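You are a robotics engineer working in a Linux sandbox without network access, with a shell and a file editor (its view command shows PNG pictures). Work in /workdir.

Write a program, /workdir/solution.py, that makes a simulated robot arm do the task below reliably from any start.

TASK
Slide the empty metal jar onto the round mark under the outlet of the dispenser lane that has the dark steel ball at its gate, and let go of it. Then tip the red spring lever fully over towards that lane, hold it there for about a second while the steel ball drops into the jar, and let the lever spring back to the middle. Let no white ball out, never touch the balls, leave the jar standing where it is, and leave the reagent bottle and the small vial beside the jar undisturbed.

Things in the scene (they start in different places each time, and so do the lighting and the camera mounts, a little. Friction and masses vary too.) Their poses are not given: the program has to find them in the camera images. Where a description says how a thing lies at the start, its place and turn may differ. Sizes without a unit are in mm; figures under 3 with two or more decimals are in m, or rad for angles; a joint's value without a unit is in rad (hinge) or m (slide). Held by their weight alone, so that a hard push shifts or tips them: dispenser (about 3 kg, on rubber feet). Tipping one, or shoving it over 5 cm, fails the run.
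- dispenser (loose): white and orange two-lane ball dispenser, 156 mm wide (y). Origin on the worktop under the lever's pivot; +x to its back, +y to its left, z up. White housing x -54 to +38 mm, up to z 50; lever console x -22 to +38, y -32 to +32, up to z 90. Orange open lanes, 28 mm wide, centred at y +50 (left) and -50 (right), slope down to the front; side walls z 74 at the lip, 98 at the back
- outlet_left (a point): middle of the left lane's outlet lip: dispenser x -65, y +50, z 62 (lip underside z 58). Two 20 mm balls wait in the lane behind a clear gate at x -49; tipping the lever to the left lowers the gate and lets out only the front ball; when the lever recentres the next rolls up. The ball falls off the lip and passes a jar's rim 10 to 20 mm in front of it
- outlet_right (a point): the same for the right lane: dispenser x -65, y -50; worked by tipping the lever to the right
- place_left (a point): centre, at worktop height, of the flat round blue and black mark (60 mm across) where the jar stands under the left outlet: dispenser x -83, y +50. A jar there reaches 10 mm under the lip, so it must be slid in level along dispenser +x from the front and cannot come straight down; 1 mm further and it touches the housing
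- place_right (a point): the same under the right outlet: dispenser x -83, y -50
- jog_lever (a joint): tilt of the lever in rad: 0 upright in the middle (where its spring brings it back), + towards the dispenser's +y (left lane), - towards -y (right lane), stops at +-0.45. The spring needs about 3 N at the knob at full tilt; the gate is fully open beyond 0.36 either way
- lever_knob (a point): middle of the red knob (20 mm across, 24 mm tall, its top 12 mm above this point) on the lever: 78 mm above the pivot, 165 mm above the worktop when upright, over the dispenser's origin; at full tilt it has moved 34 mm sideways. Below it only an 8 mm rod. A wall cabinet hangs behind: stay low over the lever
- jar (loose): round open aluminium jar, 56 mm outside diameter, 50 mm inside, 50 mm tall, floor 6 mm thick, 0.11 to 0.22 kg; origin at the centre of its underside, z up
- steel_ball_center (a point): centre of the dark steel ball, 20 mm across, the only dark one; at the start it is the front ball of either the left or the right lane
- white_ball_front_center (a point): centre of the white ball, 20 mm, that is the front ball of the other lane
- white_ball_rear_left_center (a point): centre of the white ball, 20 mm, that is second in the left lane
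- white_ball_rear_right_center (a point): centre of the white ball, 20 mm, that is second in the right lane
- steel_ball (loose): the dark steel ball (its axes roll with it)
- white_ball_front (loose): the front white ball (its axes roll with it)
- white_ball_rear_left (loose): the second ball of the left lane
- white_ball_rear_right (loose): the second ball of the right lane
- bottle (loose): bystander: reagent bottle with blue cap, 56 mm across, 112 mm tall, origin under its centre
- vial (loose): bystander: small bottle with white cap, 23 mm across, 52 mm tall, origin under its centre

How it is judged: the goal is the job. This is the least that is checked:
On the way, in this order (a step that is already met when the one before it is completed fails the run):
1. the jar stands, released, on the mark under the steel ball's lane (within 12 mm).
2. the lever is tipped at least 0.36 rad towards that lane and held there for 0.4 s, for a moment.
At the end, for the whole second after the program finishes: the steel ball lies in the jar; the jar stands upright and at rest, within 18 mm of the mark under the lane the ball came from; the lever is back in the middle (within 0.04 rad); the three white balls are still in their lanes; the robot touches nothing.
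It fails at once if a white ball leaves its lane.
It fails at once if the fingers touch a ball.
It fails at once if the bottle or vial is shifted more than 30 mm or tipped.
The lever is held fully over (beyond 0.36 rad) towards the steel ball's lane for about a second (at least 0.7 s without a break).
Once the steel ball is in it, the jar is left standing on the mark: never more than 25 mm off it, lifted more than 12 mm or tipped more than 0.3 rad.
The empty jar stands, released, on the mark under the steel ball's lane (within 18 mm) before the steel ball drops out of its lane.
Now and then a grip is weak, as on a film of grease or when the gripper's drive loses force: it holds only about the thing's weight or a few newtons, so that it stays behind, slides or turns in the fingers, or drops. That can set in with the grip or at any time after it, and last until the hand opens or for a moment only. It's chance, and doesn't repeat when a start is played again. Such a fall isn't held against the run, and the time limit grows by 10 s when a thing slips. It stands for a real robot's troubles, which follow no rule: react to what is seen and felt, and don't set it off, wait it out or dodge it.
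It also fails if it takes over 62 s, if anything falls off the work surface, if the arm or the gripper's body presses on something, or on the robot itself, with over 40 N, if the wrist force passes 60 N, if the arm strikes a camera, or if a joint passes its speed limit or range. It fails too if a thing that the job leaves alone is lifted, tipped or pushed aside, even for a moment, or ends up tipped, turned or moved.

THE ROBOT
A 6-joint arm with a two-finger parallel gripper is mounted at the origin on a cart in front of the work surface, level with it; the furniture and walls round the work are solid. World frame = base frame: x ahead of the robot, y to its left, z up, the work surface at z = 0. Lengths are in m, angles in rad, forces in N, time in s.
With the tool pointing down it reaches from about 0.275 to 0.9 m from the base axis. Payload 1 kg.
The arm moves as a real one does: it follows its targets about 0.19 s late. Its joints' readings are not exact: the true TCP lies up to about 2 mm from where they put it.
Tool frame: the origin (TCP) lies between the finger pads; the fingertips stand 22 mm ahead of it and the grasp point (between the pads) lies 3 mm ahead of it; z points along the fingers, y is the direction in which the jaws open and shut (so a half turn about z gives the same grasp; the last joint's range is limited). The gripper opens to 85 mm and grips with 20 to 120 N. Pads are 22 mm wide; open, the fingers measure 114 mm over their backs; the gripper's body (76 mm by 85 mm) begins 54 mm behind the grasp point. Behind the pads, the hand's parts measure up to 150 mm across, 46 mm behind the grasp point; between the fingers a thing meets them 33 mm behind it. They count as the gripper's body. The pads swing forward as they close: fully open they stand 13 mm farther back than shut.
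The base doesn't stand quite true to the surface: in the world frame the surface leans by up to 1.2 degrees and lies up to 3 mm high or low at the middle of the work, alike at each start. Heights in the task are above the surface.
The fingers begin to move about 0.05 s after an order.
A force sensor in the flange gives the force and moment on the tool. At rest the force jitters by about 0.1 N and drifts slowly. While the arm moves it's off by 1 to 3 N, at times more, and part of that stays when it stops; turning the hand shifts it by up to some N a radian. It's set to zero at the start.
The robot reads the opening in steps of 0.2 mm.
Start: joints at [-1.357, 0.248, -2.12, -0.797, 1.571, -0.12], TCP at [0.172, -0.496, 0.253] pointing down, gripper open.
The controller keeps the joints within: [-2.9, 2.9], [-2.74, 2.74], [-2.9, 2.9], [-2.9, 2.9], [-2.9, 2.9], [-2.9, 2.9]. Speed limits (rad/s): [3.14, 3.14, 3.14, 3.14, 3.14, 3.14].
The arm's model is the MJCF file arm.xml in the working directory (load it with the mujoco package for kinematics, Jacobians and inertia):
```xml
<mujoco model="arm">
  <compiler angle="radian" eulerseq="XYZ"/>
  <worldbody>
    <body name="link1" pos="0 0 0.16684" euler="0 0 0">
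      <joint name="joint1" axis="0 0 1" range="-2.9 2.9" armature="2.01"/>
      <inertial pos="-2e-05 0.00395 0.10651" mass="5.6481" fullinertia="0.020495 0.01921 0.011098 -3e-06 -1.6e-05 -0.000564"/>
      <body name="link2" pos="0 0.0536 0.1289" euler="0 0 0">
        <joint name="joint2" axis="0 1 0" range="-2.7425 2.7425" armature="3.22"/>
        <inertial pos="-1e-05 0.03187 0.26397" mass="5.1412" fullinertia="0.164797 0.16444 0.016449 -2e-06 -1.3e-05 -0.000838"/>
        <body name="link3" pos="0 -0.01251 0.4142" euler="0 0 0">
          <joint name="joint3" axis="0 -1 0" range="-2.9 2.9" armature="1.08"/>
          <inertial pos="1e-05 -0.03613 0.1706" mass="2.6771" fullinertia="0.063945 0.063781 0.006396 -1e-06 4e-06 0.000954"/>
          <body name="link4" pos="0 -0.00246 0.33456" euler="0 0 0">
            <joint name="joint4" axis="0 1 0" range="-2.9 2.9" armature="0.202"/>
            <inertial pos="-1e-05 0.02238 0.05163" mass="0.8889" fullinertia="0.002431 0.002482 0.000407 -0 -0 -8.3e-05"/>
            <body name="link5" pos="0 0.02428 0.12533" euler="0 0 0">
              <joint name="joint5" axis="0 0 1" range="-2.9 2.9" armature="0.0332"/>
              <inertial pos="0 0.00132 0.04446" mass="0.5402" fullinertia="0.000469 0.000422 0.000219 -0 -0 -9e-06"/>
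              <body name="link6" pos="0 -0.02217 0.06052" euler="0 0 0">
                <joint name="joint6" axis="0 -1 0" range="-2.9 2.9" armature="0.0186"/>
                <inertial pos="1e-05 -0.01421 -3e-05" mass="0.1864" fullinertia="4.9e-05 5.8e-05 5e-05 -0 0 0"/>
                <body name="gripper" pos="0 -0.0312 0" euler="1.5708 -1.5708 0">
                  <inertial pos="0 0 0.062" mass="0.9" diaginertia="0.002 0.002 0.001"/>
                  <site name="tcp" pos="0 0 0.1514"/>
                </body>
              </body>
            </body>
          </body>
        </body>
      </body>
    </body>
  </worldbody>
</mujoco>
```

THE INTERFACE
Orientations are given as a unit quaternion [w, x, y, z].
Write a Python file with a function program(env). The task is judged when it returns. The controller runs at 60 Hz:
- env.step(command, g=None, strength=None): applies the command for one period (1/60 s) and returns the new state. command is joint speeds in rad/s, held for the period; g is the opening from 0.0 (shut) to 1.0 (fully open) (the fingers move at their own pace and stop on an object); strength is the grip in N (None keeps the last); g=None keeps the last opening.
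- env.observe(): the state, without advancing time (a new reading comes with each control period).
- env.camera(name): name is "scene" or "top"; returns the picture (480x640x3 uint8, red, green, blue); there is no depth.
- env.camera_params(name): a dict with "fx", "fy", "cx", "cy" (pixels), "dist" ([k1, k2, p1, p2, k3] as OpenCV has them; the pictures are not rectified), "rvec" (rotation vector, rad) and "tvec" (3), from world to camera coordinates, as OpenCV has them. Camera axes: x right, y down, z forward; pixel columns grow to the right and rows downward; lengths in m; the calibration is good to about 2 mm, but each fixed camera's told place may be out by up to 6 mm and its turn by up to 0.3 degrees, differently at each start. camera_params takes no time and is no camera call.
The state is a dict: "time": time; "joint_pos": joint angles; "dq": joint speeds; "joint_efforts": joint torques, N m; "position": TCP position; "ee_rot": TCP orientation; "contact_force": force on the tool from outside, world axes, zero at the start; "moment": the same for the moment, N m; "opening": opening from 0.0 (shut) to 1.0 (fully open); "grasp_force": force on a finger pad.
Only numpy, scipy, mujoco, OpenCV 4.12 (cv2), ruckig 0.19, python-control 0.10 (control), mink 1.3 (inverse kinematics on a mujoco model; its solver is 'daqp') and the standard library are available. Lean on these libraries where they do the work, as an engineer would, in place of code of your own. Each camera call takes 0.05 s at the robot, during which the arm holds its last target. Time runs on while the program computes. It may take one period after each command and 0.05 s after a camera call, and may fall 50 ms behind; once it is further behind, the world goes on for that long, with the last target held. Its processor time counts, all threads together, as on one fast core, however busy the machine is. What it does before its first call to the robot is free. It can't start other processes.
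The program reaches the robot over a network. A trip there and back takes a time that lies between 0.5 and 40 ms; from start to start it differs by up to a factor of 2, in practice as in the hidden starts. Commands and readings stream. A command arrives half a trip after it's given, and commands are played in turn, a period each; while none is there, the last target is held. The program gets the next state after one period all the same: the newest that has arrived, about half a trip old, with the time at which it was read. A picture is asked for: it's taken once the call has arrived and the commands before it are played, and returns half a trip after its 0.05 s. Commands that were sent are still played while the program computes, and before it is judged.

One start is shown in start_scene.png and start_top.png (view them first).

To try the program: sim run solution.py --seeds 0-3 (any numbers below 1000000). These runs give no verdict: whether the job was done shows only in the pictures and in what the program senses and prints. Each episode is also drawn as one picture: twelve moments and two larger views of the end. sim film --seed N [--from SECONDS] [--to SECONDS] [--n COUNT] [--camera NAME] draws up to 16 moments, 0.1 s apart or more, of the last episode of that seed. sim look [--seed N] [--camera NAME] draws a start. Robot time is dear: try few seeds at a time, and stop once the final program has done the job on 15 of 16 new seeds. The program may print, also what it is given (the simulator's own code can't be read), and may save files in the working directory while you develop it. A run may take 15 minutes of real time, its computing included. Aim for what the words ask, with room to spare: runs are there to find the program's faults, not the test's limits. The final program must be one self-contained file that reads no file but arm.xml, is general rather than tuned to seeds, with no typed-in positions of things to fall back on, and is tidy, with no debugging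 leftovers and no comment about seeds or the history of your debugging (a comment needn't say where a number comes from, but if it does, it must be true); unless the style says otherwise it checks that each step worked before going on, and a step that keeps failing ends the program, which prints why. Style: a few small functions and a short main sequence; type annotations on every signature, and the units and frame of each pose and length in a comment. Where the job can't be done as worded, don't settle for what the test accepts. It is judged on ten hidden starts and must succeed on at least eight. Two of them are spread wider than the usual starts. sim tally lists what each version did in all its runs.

View /workdir/start_scene.png

View /workdir/start_top.png

```bash
cd /workdir; ls -la; sim --help; sim run --help; sim look --help; sim film --help; nproc
```

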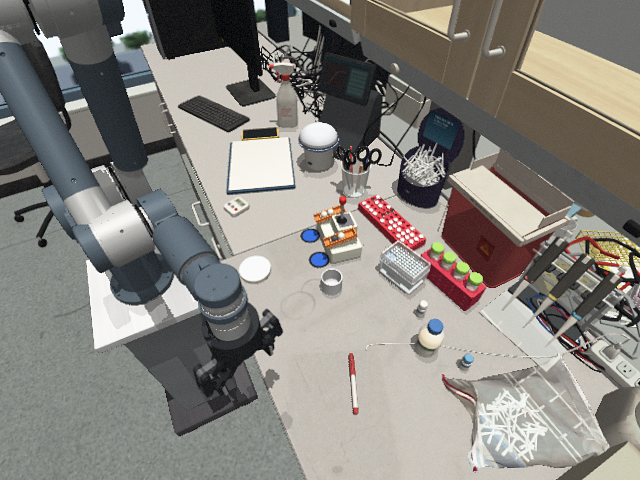

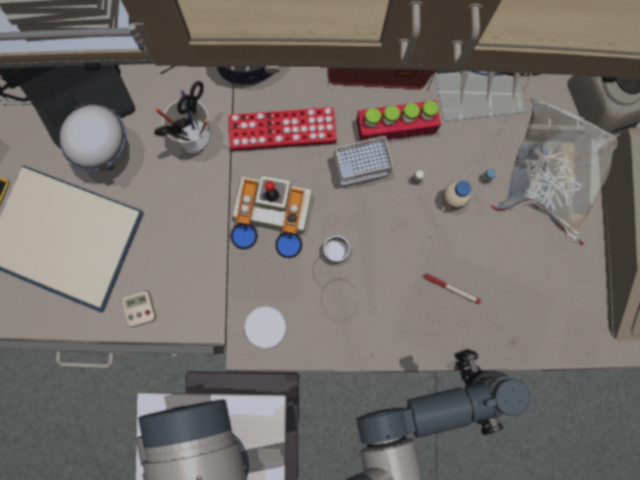

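```text
total 936
drwxr-xr-x  3 agent agent   4096 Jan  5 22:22 .
drwxr-xr-x 23 root  root    4096 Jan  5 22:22 ..
-rw-r--r--  1 agent agent   2079 Jan  1  1970 arm.xml
drwxr-xr-x  2 agent agent   4096 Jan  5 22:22 pics
-rw-r--r--  1 agent agent 580018 Jan  1  1970 start_scene.png
-rw-r--r--  1 agent agent 359075 Jan  1  1970 start_top.png
usage: sim [-h] {run,look,film,tally} ...

positional arguments:
  {run,look,film,tally}

options:
  -h, --help            show this help message and exit
usage: sim run [-h] [--seeds SEEDS] [--film] program

positional arguments:
  program

options:
  -h, --help     show this help message and exit
  --seeds SEEDS
  --film
usage: sim look [-h] [--seed SEED] [--camera CAMERA]

options:
  -h, --help       show this help message and exit
  --seed SEED
  --camera CAMERA
usage: sim film [-h] [--seed SEED] [--from START] [--to STOP] [--n N]
                [--camera CAMERA]

options:
  -h, --help       show this help message and exit
  --seed SEED
  --from START
  --to STOP
  --n N
  --camera CAMERA
4
```

```bash
cd /workdir; mkdir -p data; cat > grab.py <<'E'
import numpy as np, pickle, glob, time
def program(env):
    d={}
    for c in ("scene","top"):
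        d[c]=[env.camera(c) for _ in range(3)]; d[c+"_p"]=env.camera_params(c)
    d["s"]=env.observe()
    n=time.time_ns()
    pickle.dump(d,open(f"data/g{n}.pkl","wb")); print(n, d["scene_p"],d["top_p"],d["s"])
E
time sim run grab.py --seeds 0-1; sim look --seed 2; sim look --seed 3 --camera top; ls pics data; sim tally
```

```text
seed 0: ran (1.61 s)
  peaks (forces smoothed over 0.04 s; joint_speed as a share of its limit): {'wrist_N': 0.07, 'joint_speed': 0.0}
  printed:
    1799187837435083098 {'fx': 366.0535591846598, 'fy': 366.0535591846598, 'cx': 319.6998217516717, 'cy': 241.11180897963249, 'dist': array([-0.0461808,  0.       ,  0.       ,  0.       ,  0.       ]), 'rvec': array([ 2.3722963 , -0.53808795,  0.19878464]), 'tvec': array([-0.49513726,  0.06812888,  1.01093112])} {'fx': 666.3069033873016, 'fy': 666.3069033873016, 'cx': 321.67855592560596, 'cy': 236.4632542610114, 'dist': array([-0.17457134,  0.        ,  0.        ,  0.        ,  0.        ]), 'rvec': array([ 2.14056122, -2.13371731,  0.18843399]), 'tvec': array([-0.19933847,  0.48156773,  1.3520156 ])} {'time': 0.3083, 'joint_pos': array([-1.35699342,  0.24763313, -2.12666641, -0.79081453,  1.57093082,
           -0.12007808]), 'dq': array([-0.00304287, -0.00100684, -0.00158508,  0.00286125, -0.00087898,
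           -0.00075305]), 'joint_efforts': array([-3.02810609e-01, -2.81661258e+01,  1.17260469e+01, -3.41454112e+00,
           -1.81486978e-02,  3.43719982e-03]), 'position': array([ 0.17120241, -0.49188372,  0.24937956]), 'ee_rot': array([-0.00432075,  0.81475699, -0.57976788, -0.00464605]), 'contact_force': array([-0.04626968, -0.3751311 , -0.02451377]), 'moment': array([-0.02025557, -0.00069104,  0.00636064]), 'grasp_force': 0.0, 'opening': 0.9988992974238876}
seed 1: ran (1.61 s)
  peaks (forces smoothed over 0.04 s; joint_speed as a share of its limit): {'wrist_N': 0.07, 'joint_speed': 0.0}
  printed:
    1799187837630326743 {'fx': 366.0535591846598, 'fy': 366.0535591846598, 'cx': 319.6998217516717, 'cy': 241.11180897963249, 'dist': array([-0.0461808,  0.       ,  0.       ,  0.       ,  0.       ]), 'rvec': array([ 2.36835031, -0.53512787,  0.22808017]), 'tvec': array([-0.52214012,  0.09031096,  0.9868515 ])} {'fx': 666.3069033873016, 'fy': 666.3069033873016, 'cx': 321.67855592560596, 'cy': 236.4632542610114, 'dist': array([-0.17457134,  0.        ,  0.        ,  0.        ,  0.        ]), 'rvec': array([ 2.13182878, -2.17188035,  0.16684023]), 'tvec': array([-0.20699463,  0.45187271,  1.35798151])} {'time': 0.3083, 'joint_pos': array([-1.35698527,  0.24763789, -2.12667292, -0.79082854,  1.57092185,
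           -0.12010074]), 'dq': array([ 0.00253383,  0.00107263, -0.00234328,  0.0007748 ,  0.00235998,
            0.0012018 ]), 'joint_efforts': array([-3.01422721e-01, -2.81605082e+01,  1.17205884e+01, -3.41348286e+00,
           -1.89339295e-02,  9.03898056e-05]), 'position': array([ 0.17120457, -0.49188248,  0.24937695]), 'ee_rot': array([-0.00431654,  0.81476594, -0.57975531, -0.00464803]), 'contact_force': array([-0.07856193,  0.21928025, -0.04746229]), 'moment': array([ 0.00294868,  0.00381869, -0.00925809]), 'grasp_force': 0.0, 'opening': 0.9988992974238876}
2 run
picture: /workdir/pics/look_1.png
picture: /workdir/pics/look_2.png
data:
g1799187837435083098.pkl
g1799187837630326743.pkl

pics:
look_1.png
look_2.png
version 1, grab.py: 2 runs, on seeds 0-1; peak wrist force 0 N, highest fall 0 mm, largest shift of a thing to be left alone 0 mm
The program as it stands hasn't run.

real	0m13.225s
user	0m0.033s
sys	0m0.020s
```

```bash
cd /workdir; sed -i 's/; print(n.*/; print(n)/' grab.py; sim run grab.py --seeds 2-11 | grep -E '^seed|^    [0-9]' | paste - - | awk '{print $2,$NF}' | tr -d : | while read s n; do mv data/g$n.pkl data/s$s.pkl; done; mv data/g1799187837435083098.pkl data/s0.pkl; mv data/g1799187837630326743.pkl data/s1.pkl; ls data
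cat > v.py <<'E'
import pickle,cv2,numpy as np
D=[pickle.load(open(f"data/s{i}.pkl","rb")) for i in range(12)]
for c in("top","scene"):
    m=np.vstack([np.hstack([D[r*3+k][c][0] for k in range(3)]) for r in range(4)])
    cv2.imwrite(f"pics/all_{c}.png",m[...,::-1])
    for d in D:
        R=cv2.Rodrigues(d[c+"_p"]["rvec"])[0]; print(c,-R.T@d[c+"_p"]["tvec"], np.std(d[c][0].astype(float)-d[c][1]))
E
python3 v.py
```

View /workdir/pics/all_top.png

View /workdir/pics/all_scene.png

```text
s0.pkl
s1.pkl
s10.pkl
s11.pkl
s2.pkl
s3.pkl
s4.pkl
s5.pkl
s6.pkl
s7.pkl
s8.pkl
s9.pkl
top [ 0.24897132 -0.18740549  1.4150908 ] 1.0306953469604476
top [ 0.24883389 -0.19812211  1.41066609] 1.049180185272813
top [ 0.2345484  -0.20547864  1.43930702] 1.0494917260212813
top [ 0.24989434 -0.20593359  1.43452306] 1.0386574410134826
top [ 0.2510894  -0.19993511  1.40731746] 1.057565504322214
top [ 0.22493169 -0.19957669  1.43682259] 1.0912936441169536
top [ 0.23269181 -0.21829434  1.43798076] 1.0835420507876274
top [ 0.25021768 -0.18921573  1.40736137] 1.116204794471133
top [ 0.22396177 -0.19317114  1.42862083] 1.0613012333255407
top [ 0.22258661 -0.20438279  1.43405077] 1.0731447496462465
top [ 0.23746803 -0.20327712  1.44084739] 1.0008922116760806
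top [ 0.22640523 -0.20122203  1.40817985] 1.0534478536352467
scene [ 0.18412768 -0.76866459  0.80438543] 2.780578270594863
scene [ 0.20024505 -0.75026355  0.80726005] 2.96545019050342
scene [ 0.17929704 -0.76891461  0.81288716] 3.025006297906252
scene [ 0.18876624 -0.75721322  0.81726724] 3.0714987801104345
scene [ 0.19503151 -0.74633638  0.8287954 ] 2.9651569280436454
scene [ 0.19100615 -0.74099749  0.80562432] 3.239794008845623
scene [ 0.20136086 -0.74064327  0.82991023] 2.8741650278903115
scene [ 0.17025934 -0.7620149   0.80103077] 2.8324016546490003
scene [ 0.16886912 -0.74908645  0.82413383] 2.760588581055229
scene [ 0.1806564  -0.73648591  0.80470355] 2.9183488608017267
scene [ 0.17098869 -0.74751724  0.80288572] 2.8010801147396314
scene [ 0.17102928 -0.74480503  0.82491494] 3.1494400538123837
```

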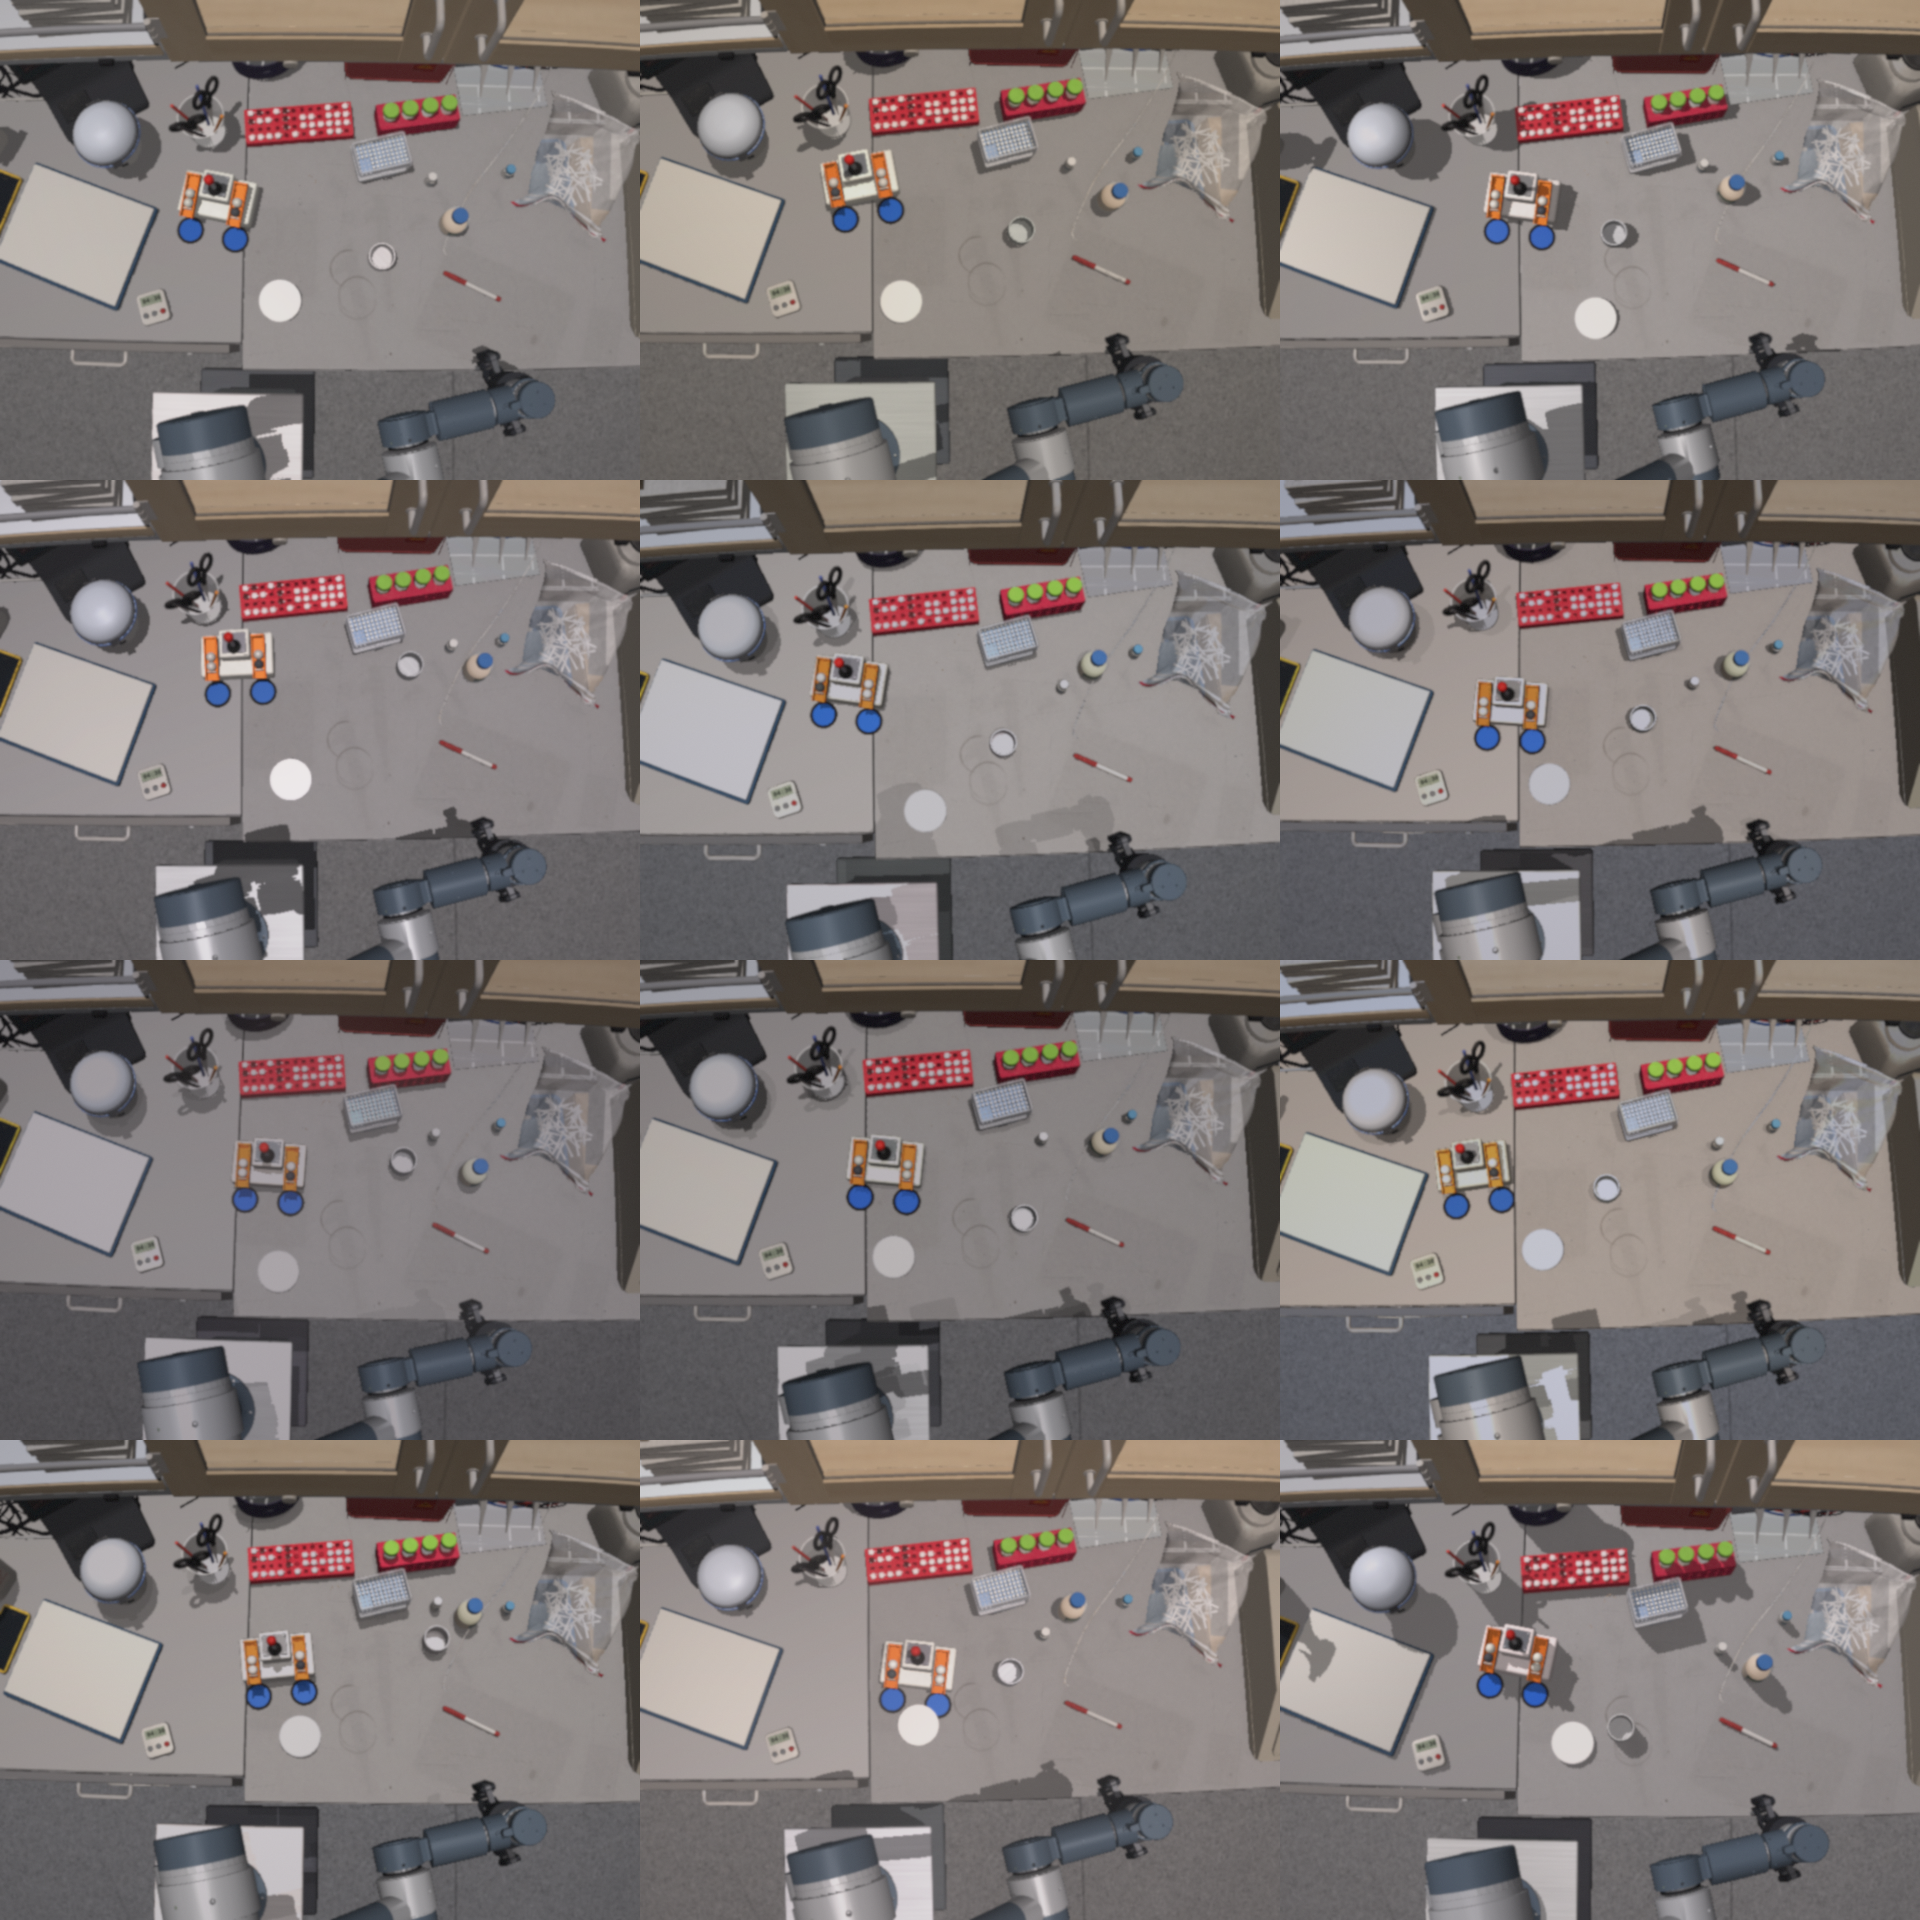

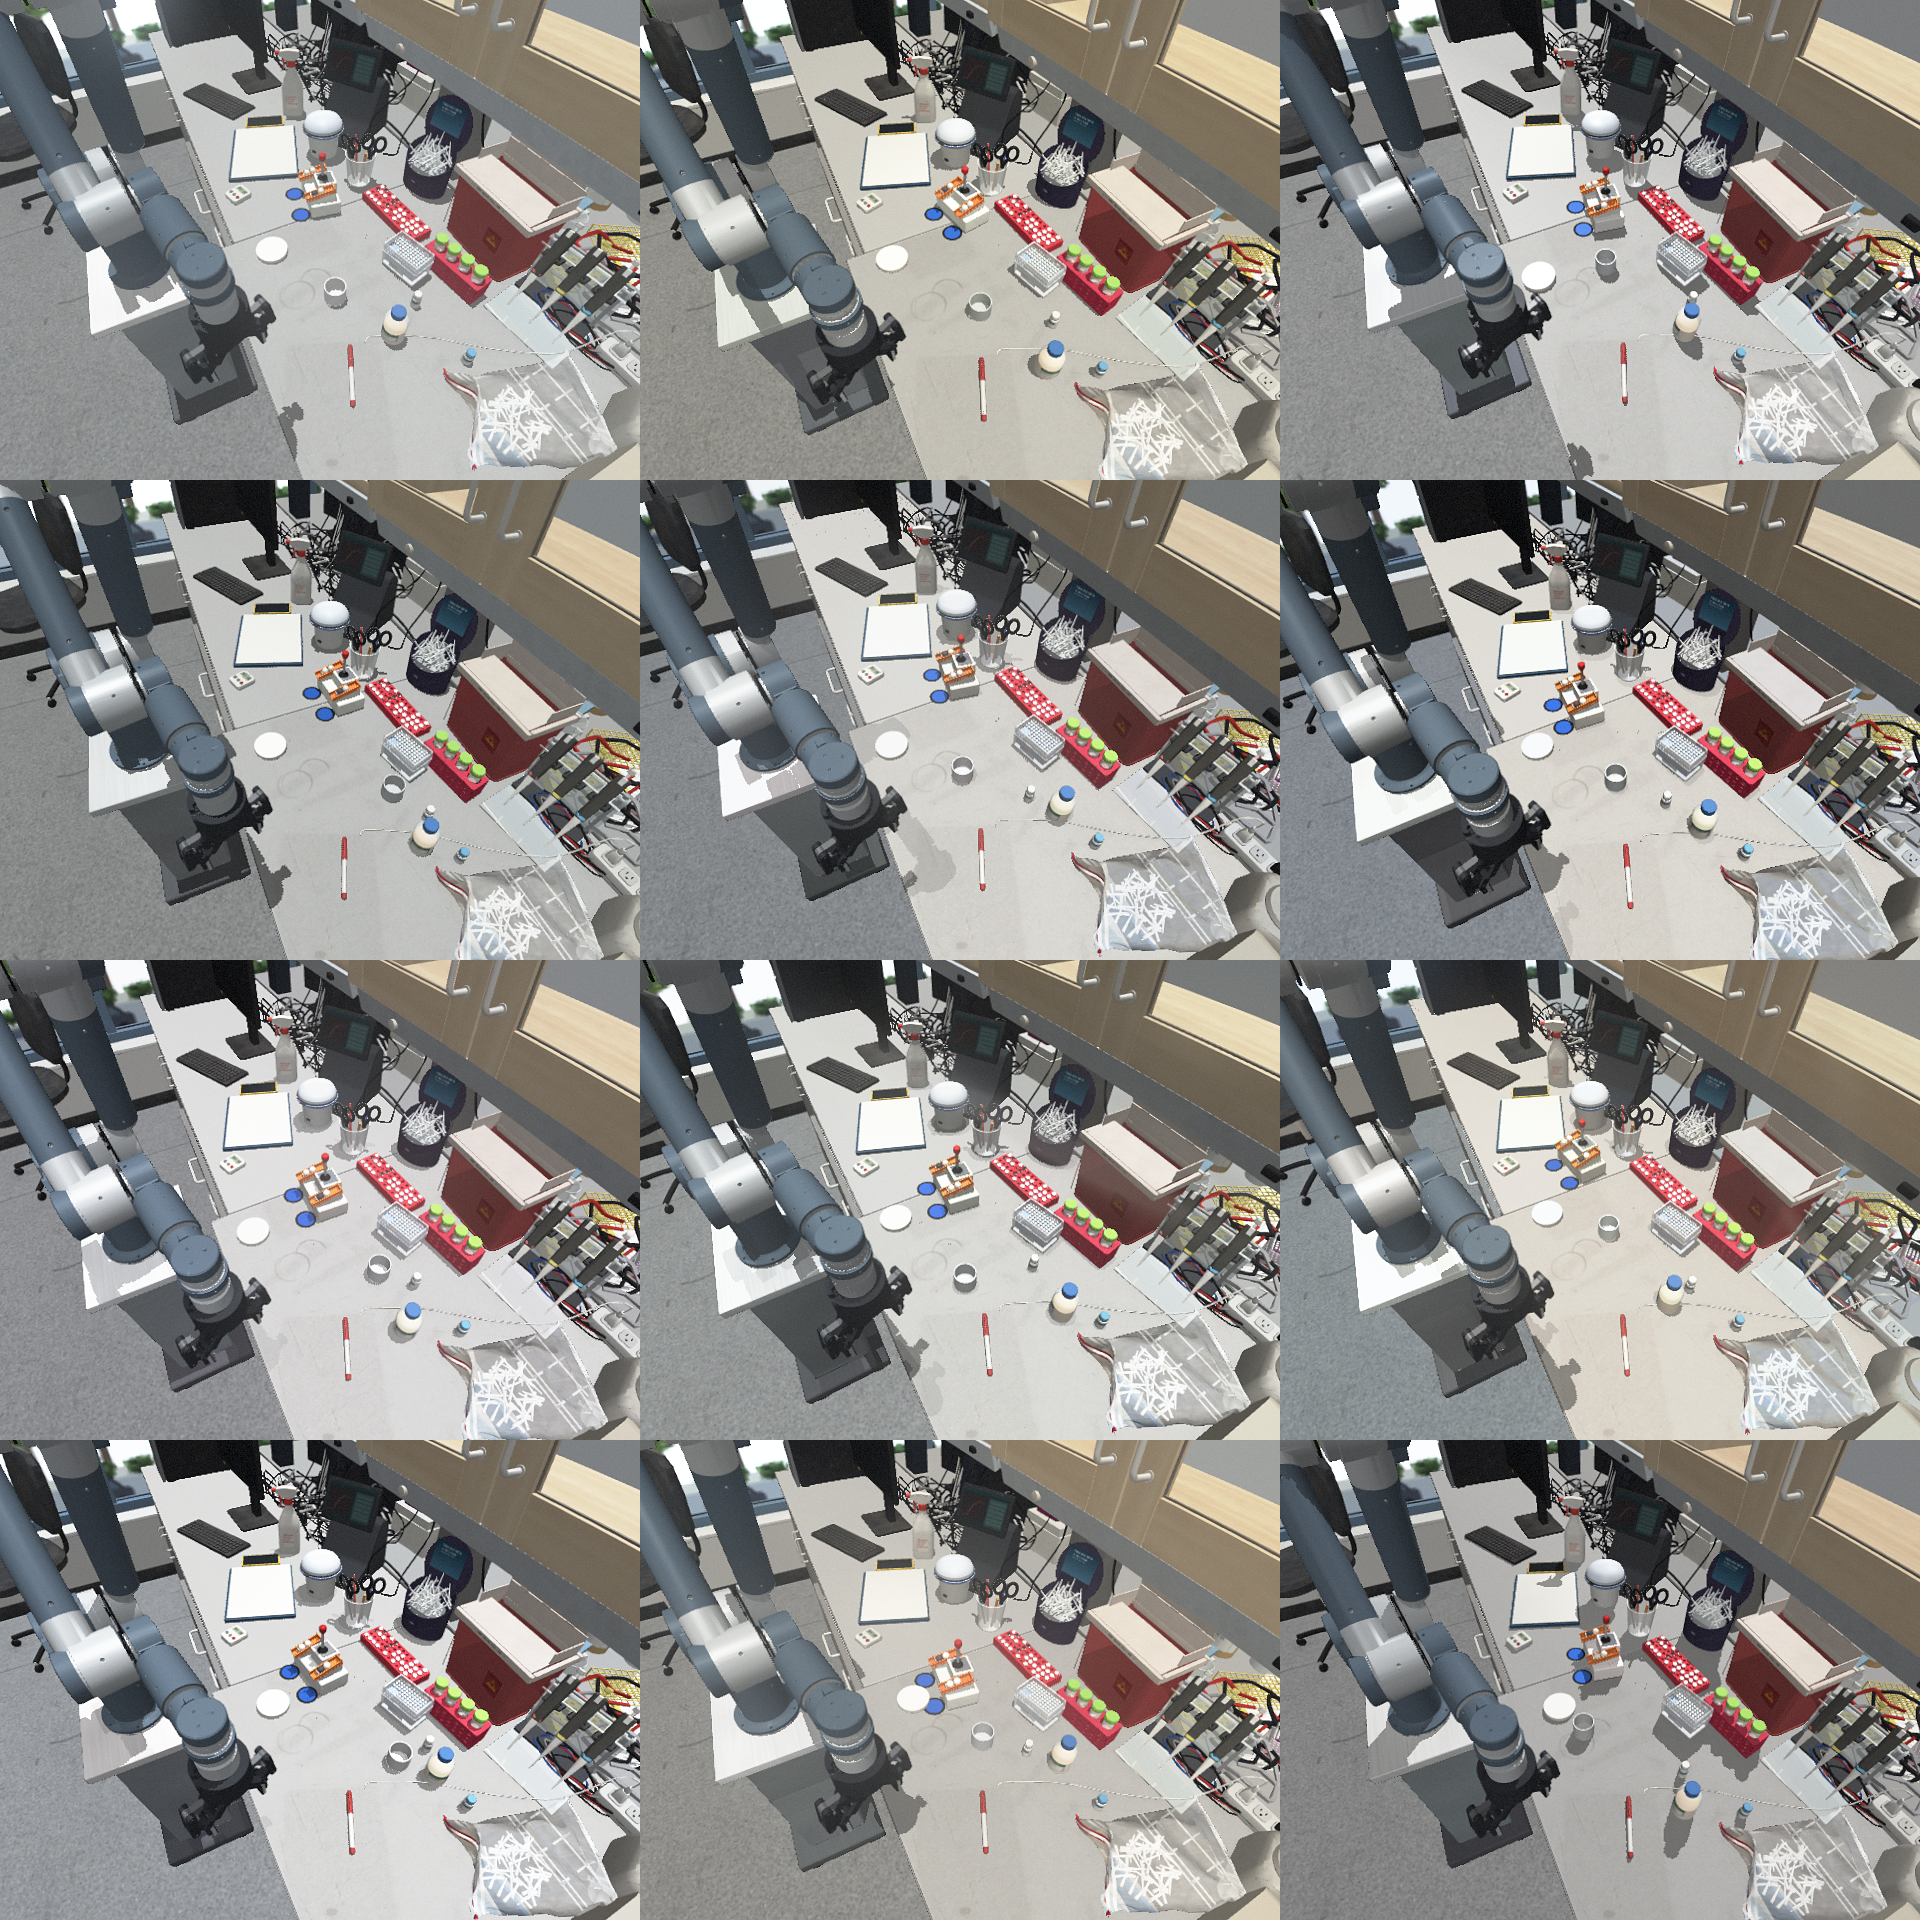

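```bash
cd /workdir; cat > v.py <<'E'
import pickle,cv2,numpy as np
D=[pickle.load(open(f"data/s{i}.pkl","rb")) for i in range(12)]
def cen(im):
    h=cv2.cvtColor(im,cv2.COLOR_RGB2HSV); m=cv2.inRange(h,(8,150,130),(20,255,255)).astype(np.float32)
    m[:100]=0;m[:,420:]=0
    return cv2.minMaxLoc(cv2.GaussianBlur(m,(0,0),25))[3]
for c,w in(("top",64),("scene",52)):
    T=[]
    for d in D:
        im=np.mean(d[c],0).astype(np.uint8);x,y=cen(im);y+=15 if c=="top" else 5; x-=0 if c=="top" else 8
        T.append(cv2.resize(im[y-w:y+w,x-w:x+w],(480,480),interpolation=cv2.INTER_CUBIC))
    cv2.imwrite(f"pics/z_{c}.png",np.vstack([np.hstack(T[r*4:r*4+4]) for r in range(3)])[...,::-1])
E
python3 v.py
```

View /workdir/pics/z_top.png

View /workdir/pics/z_scene.png

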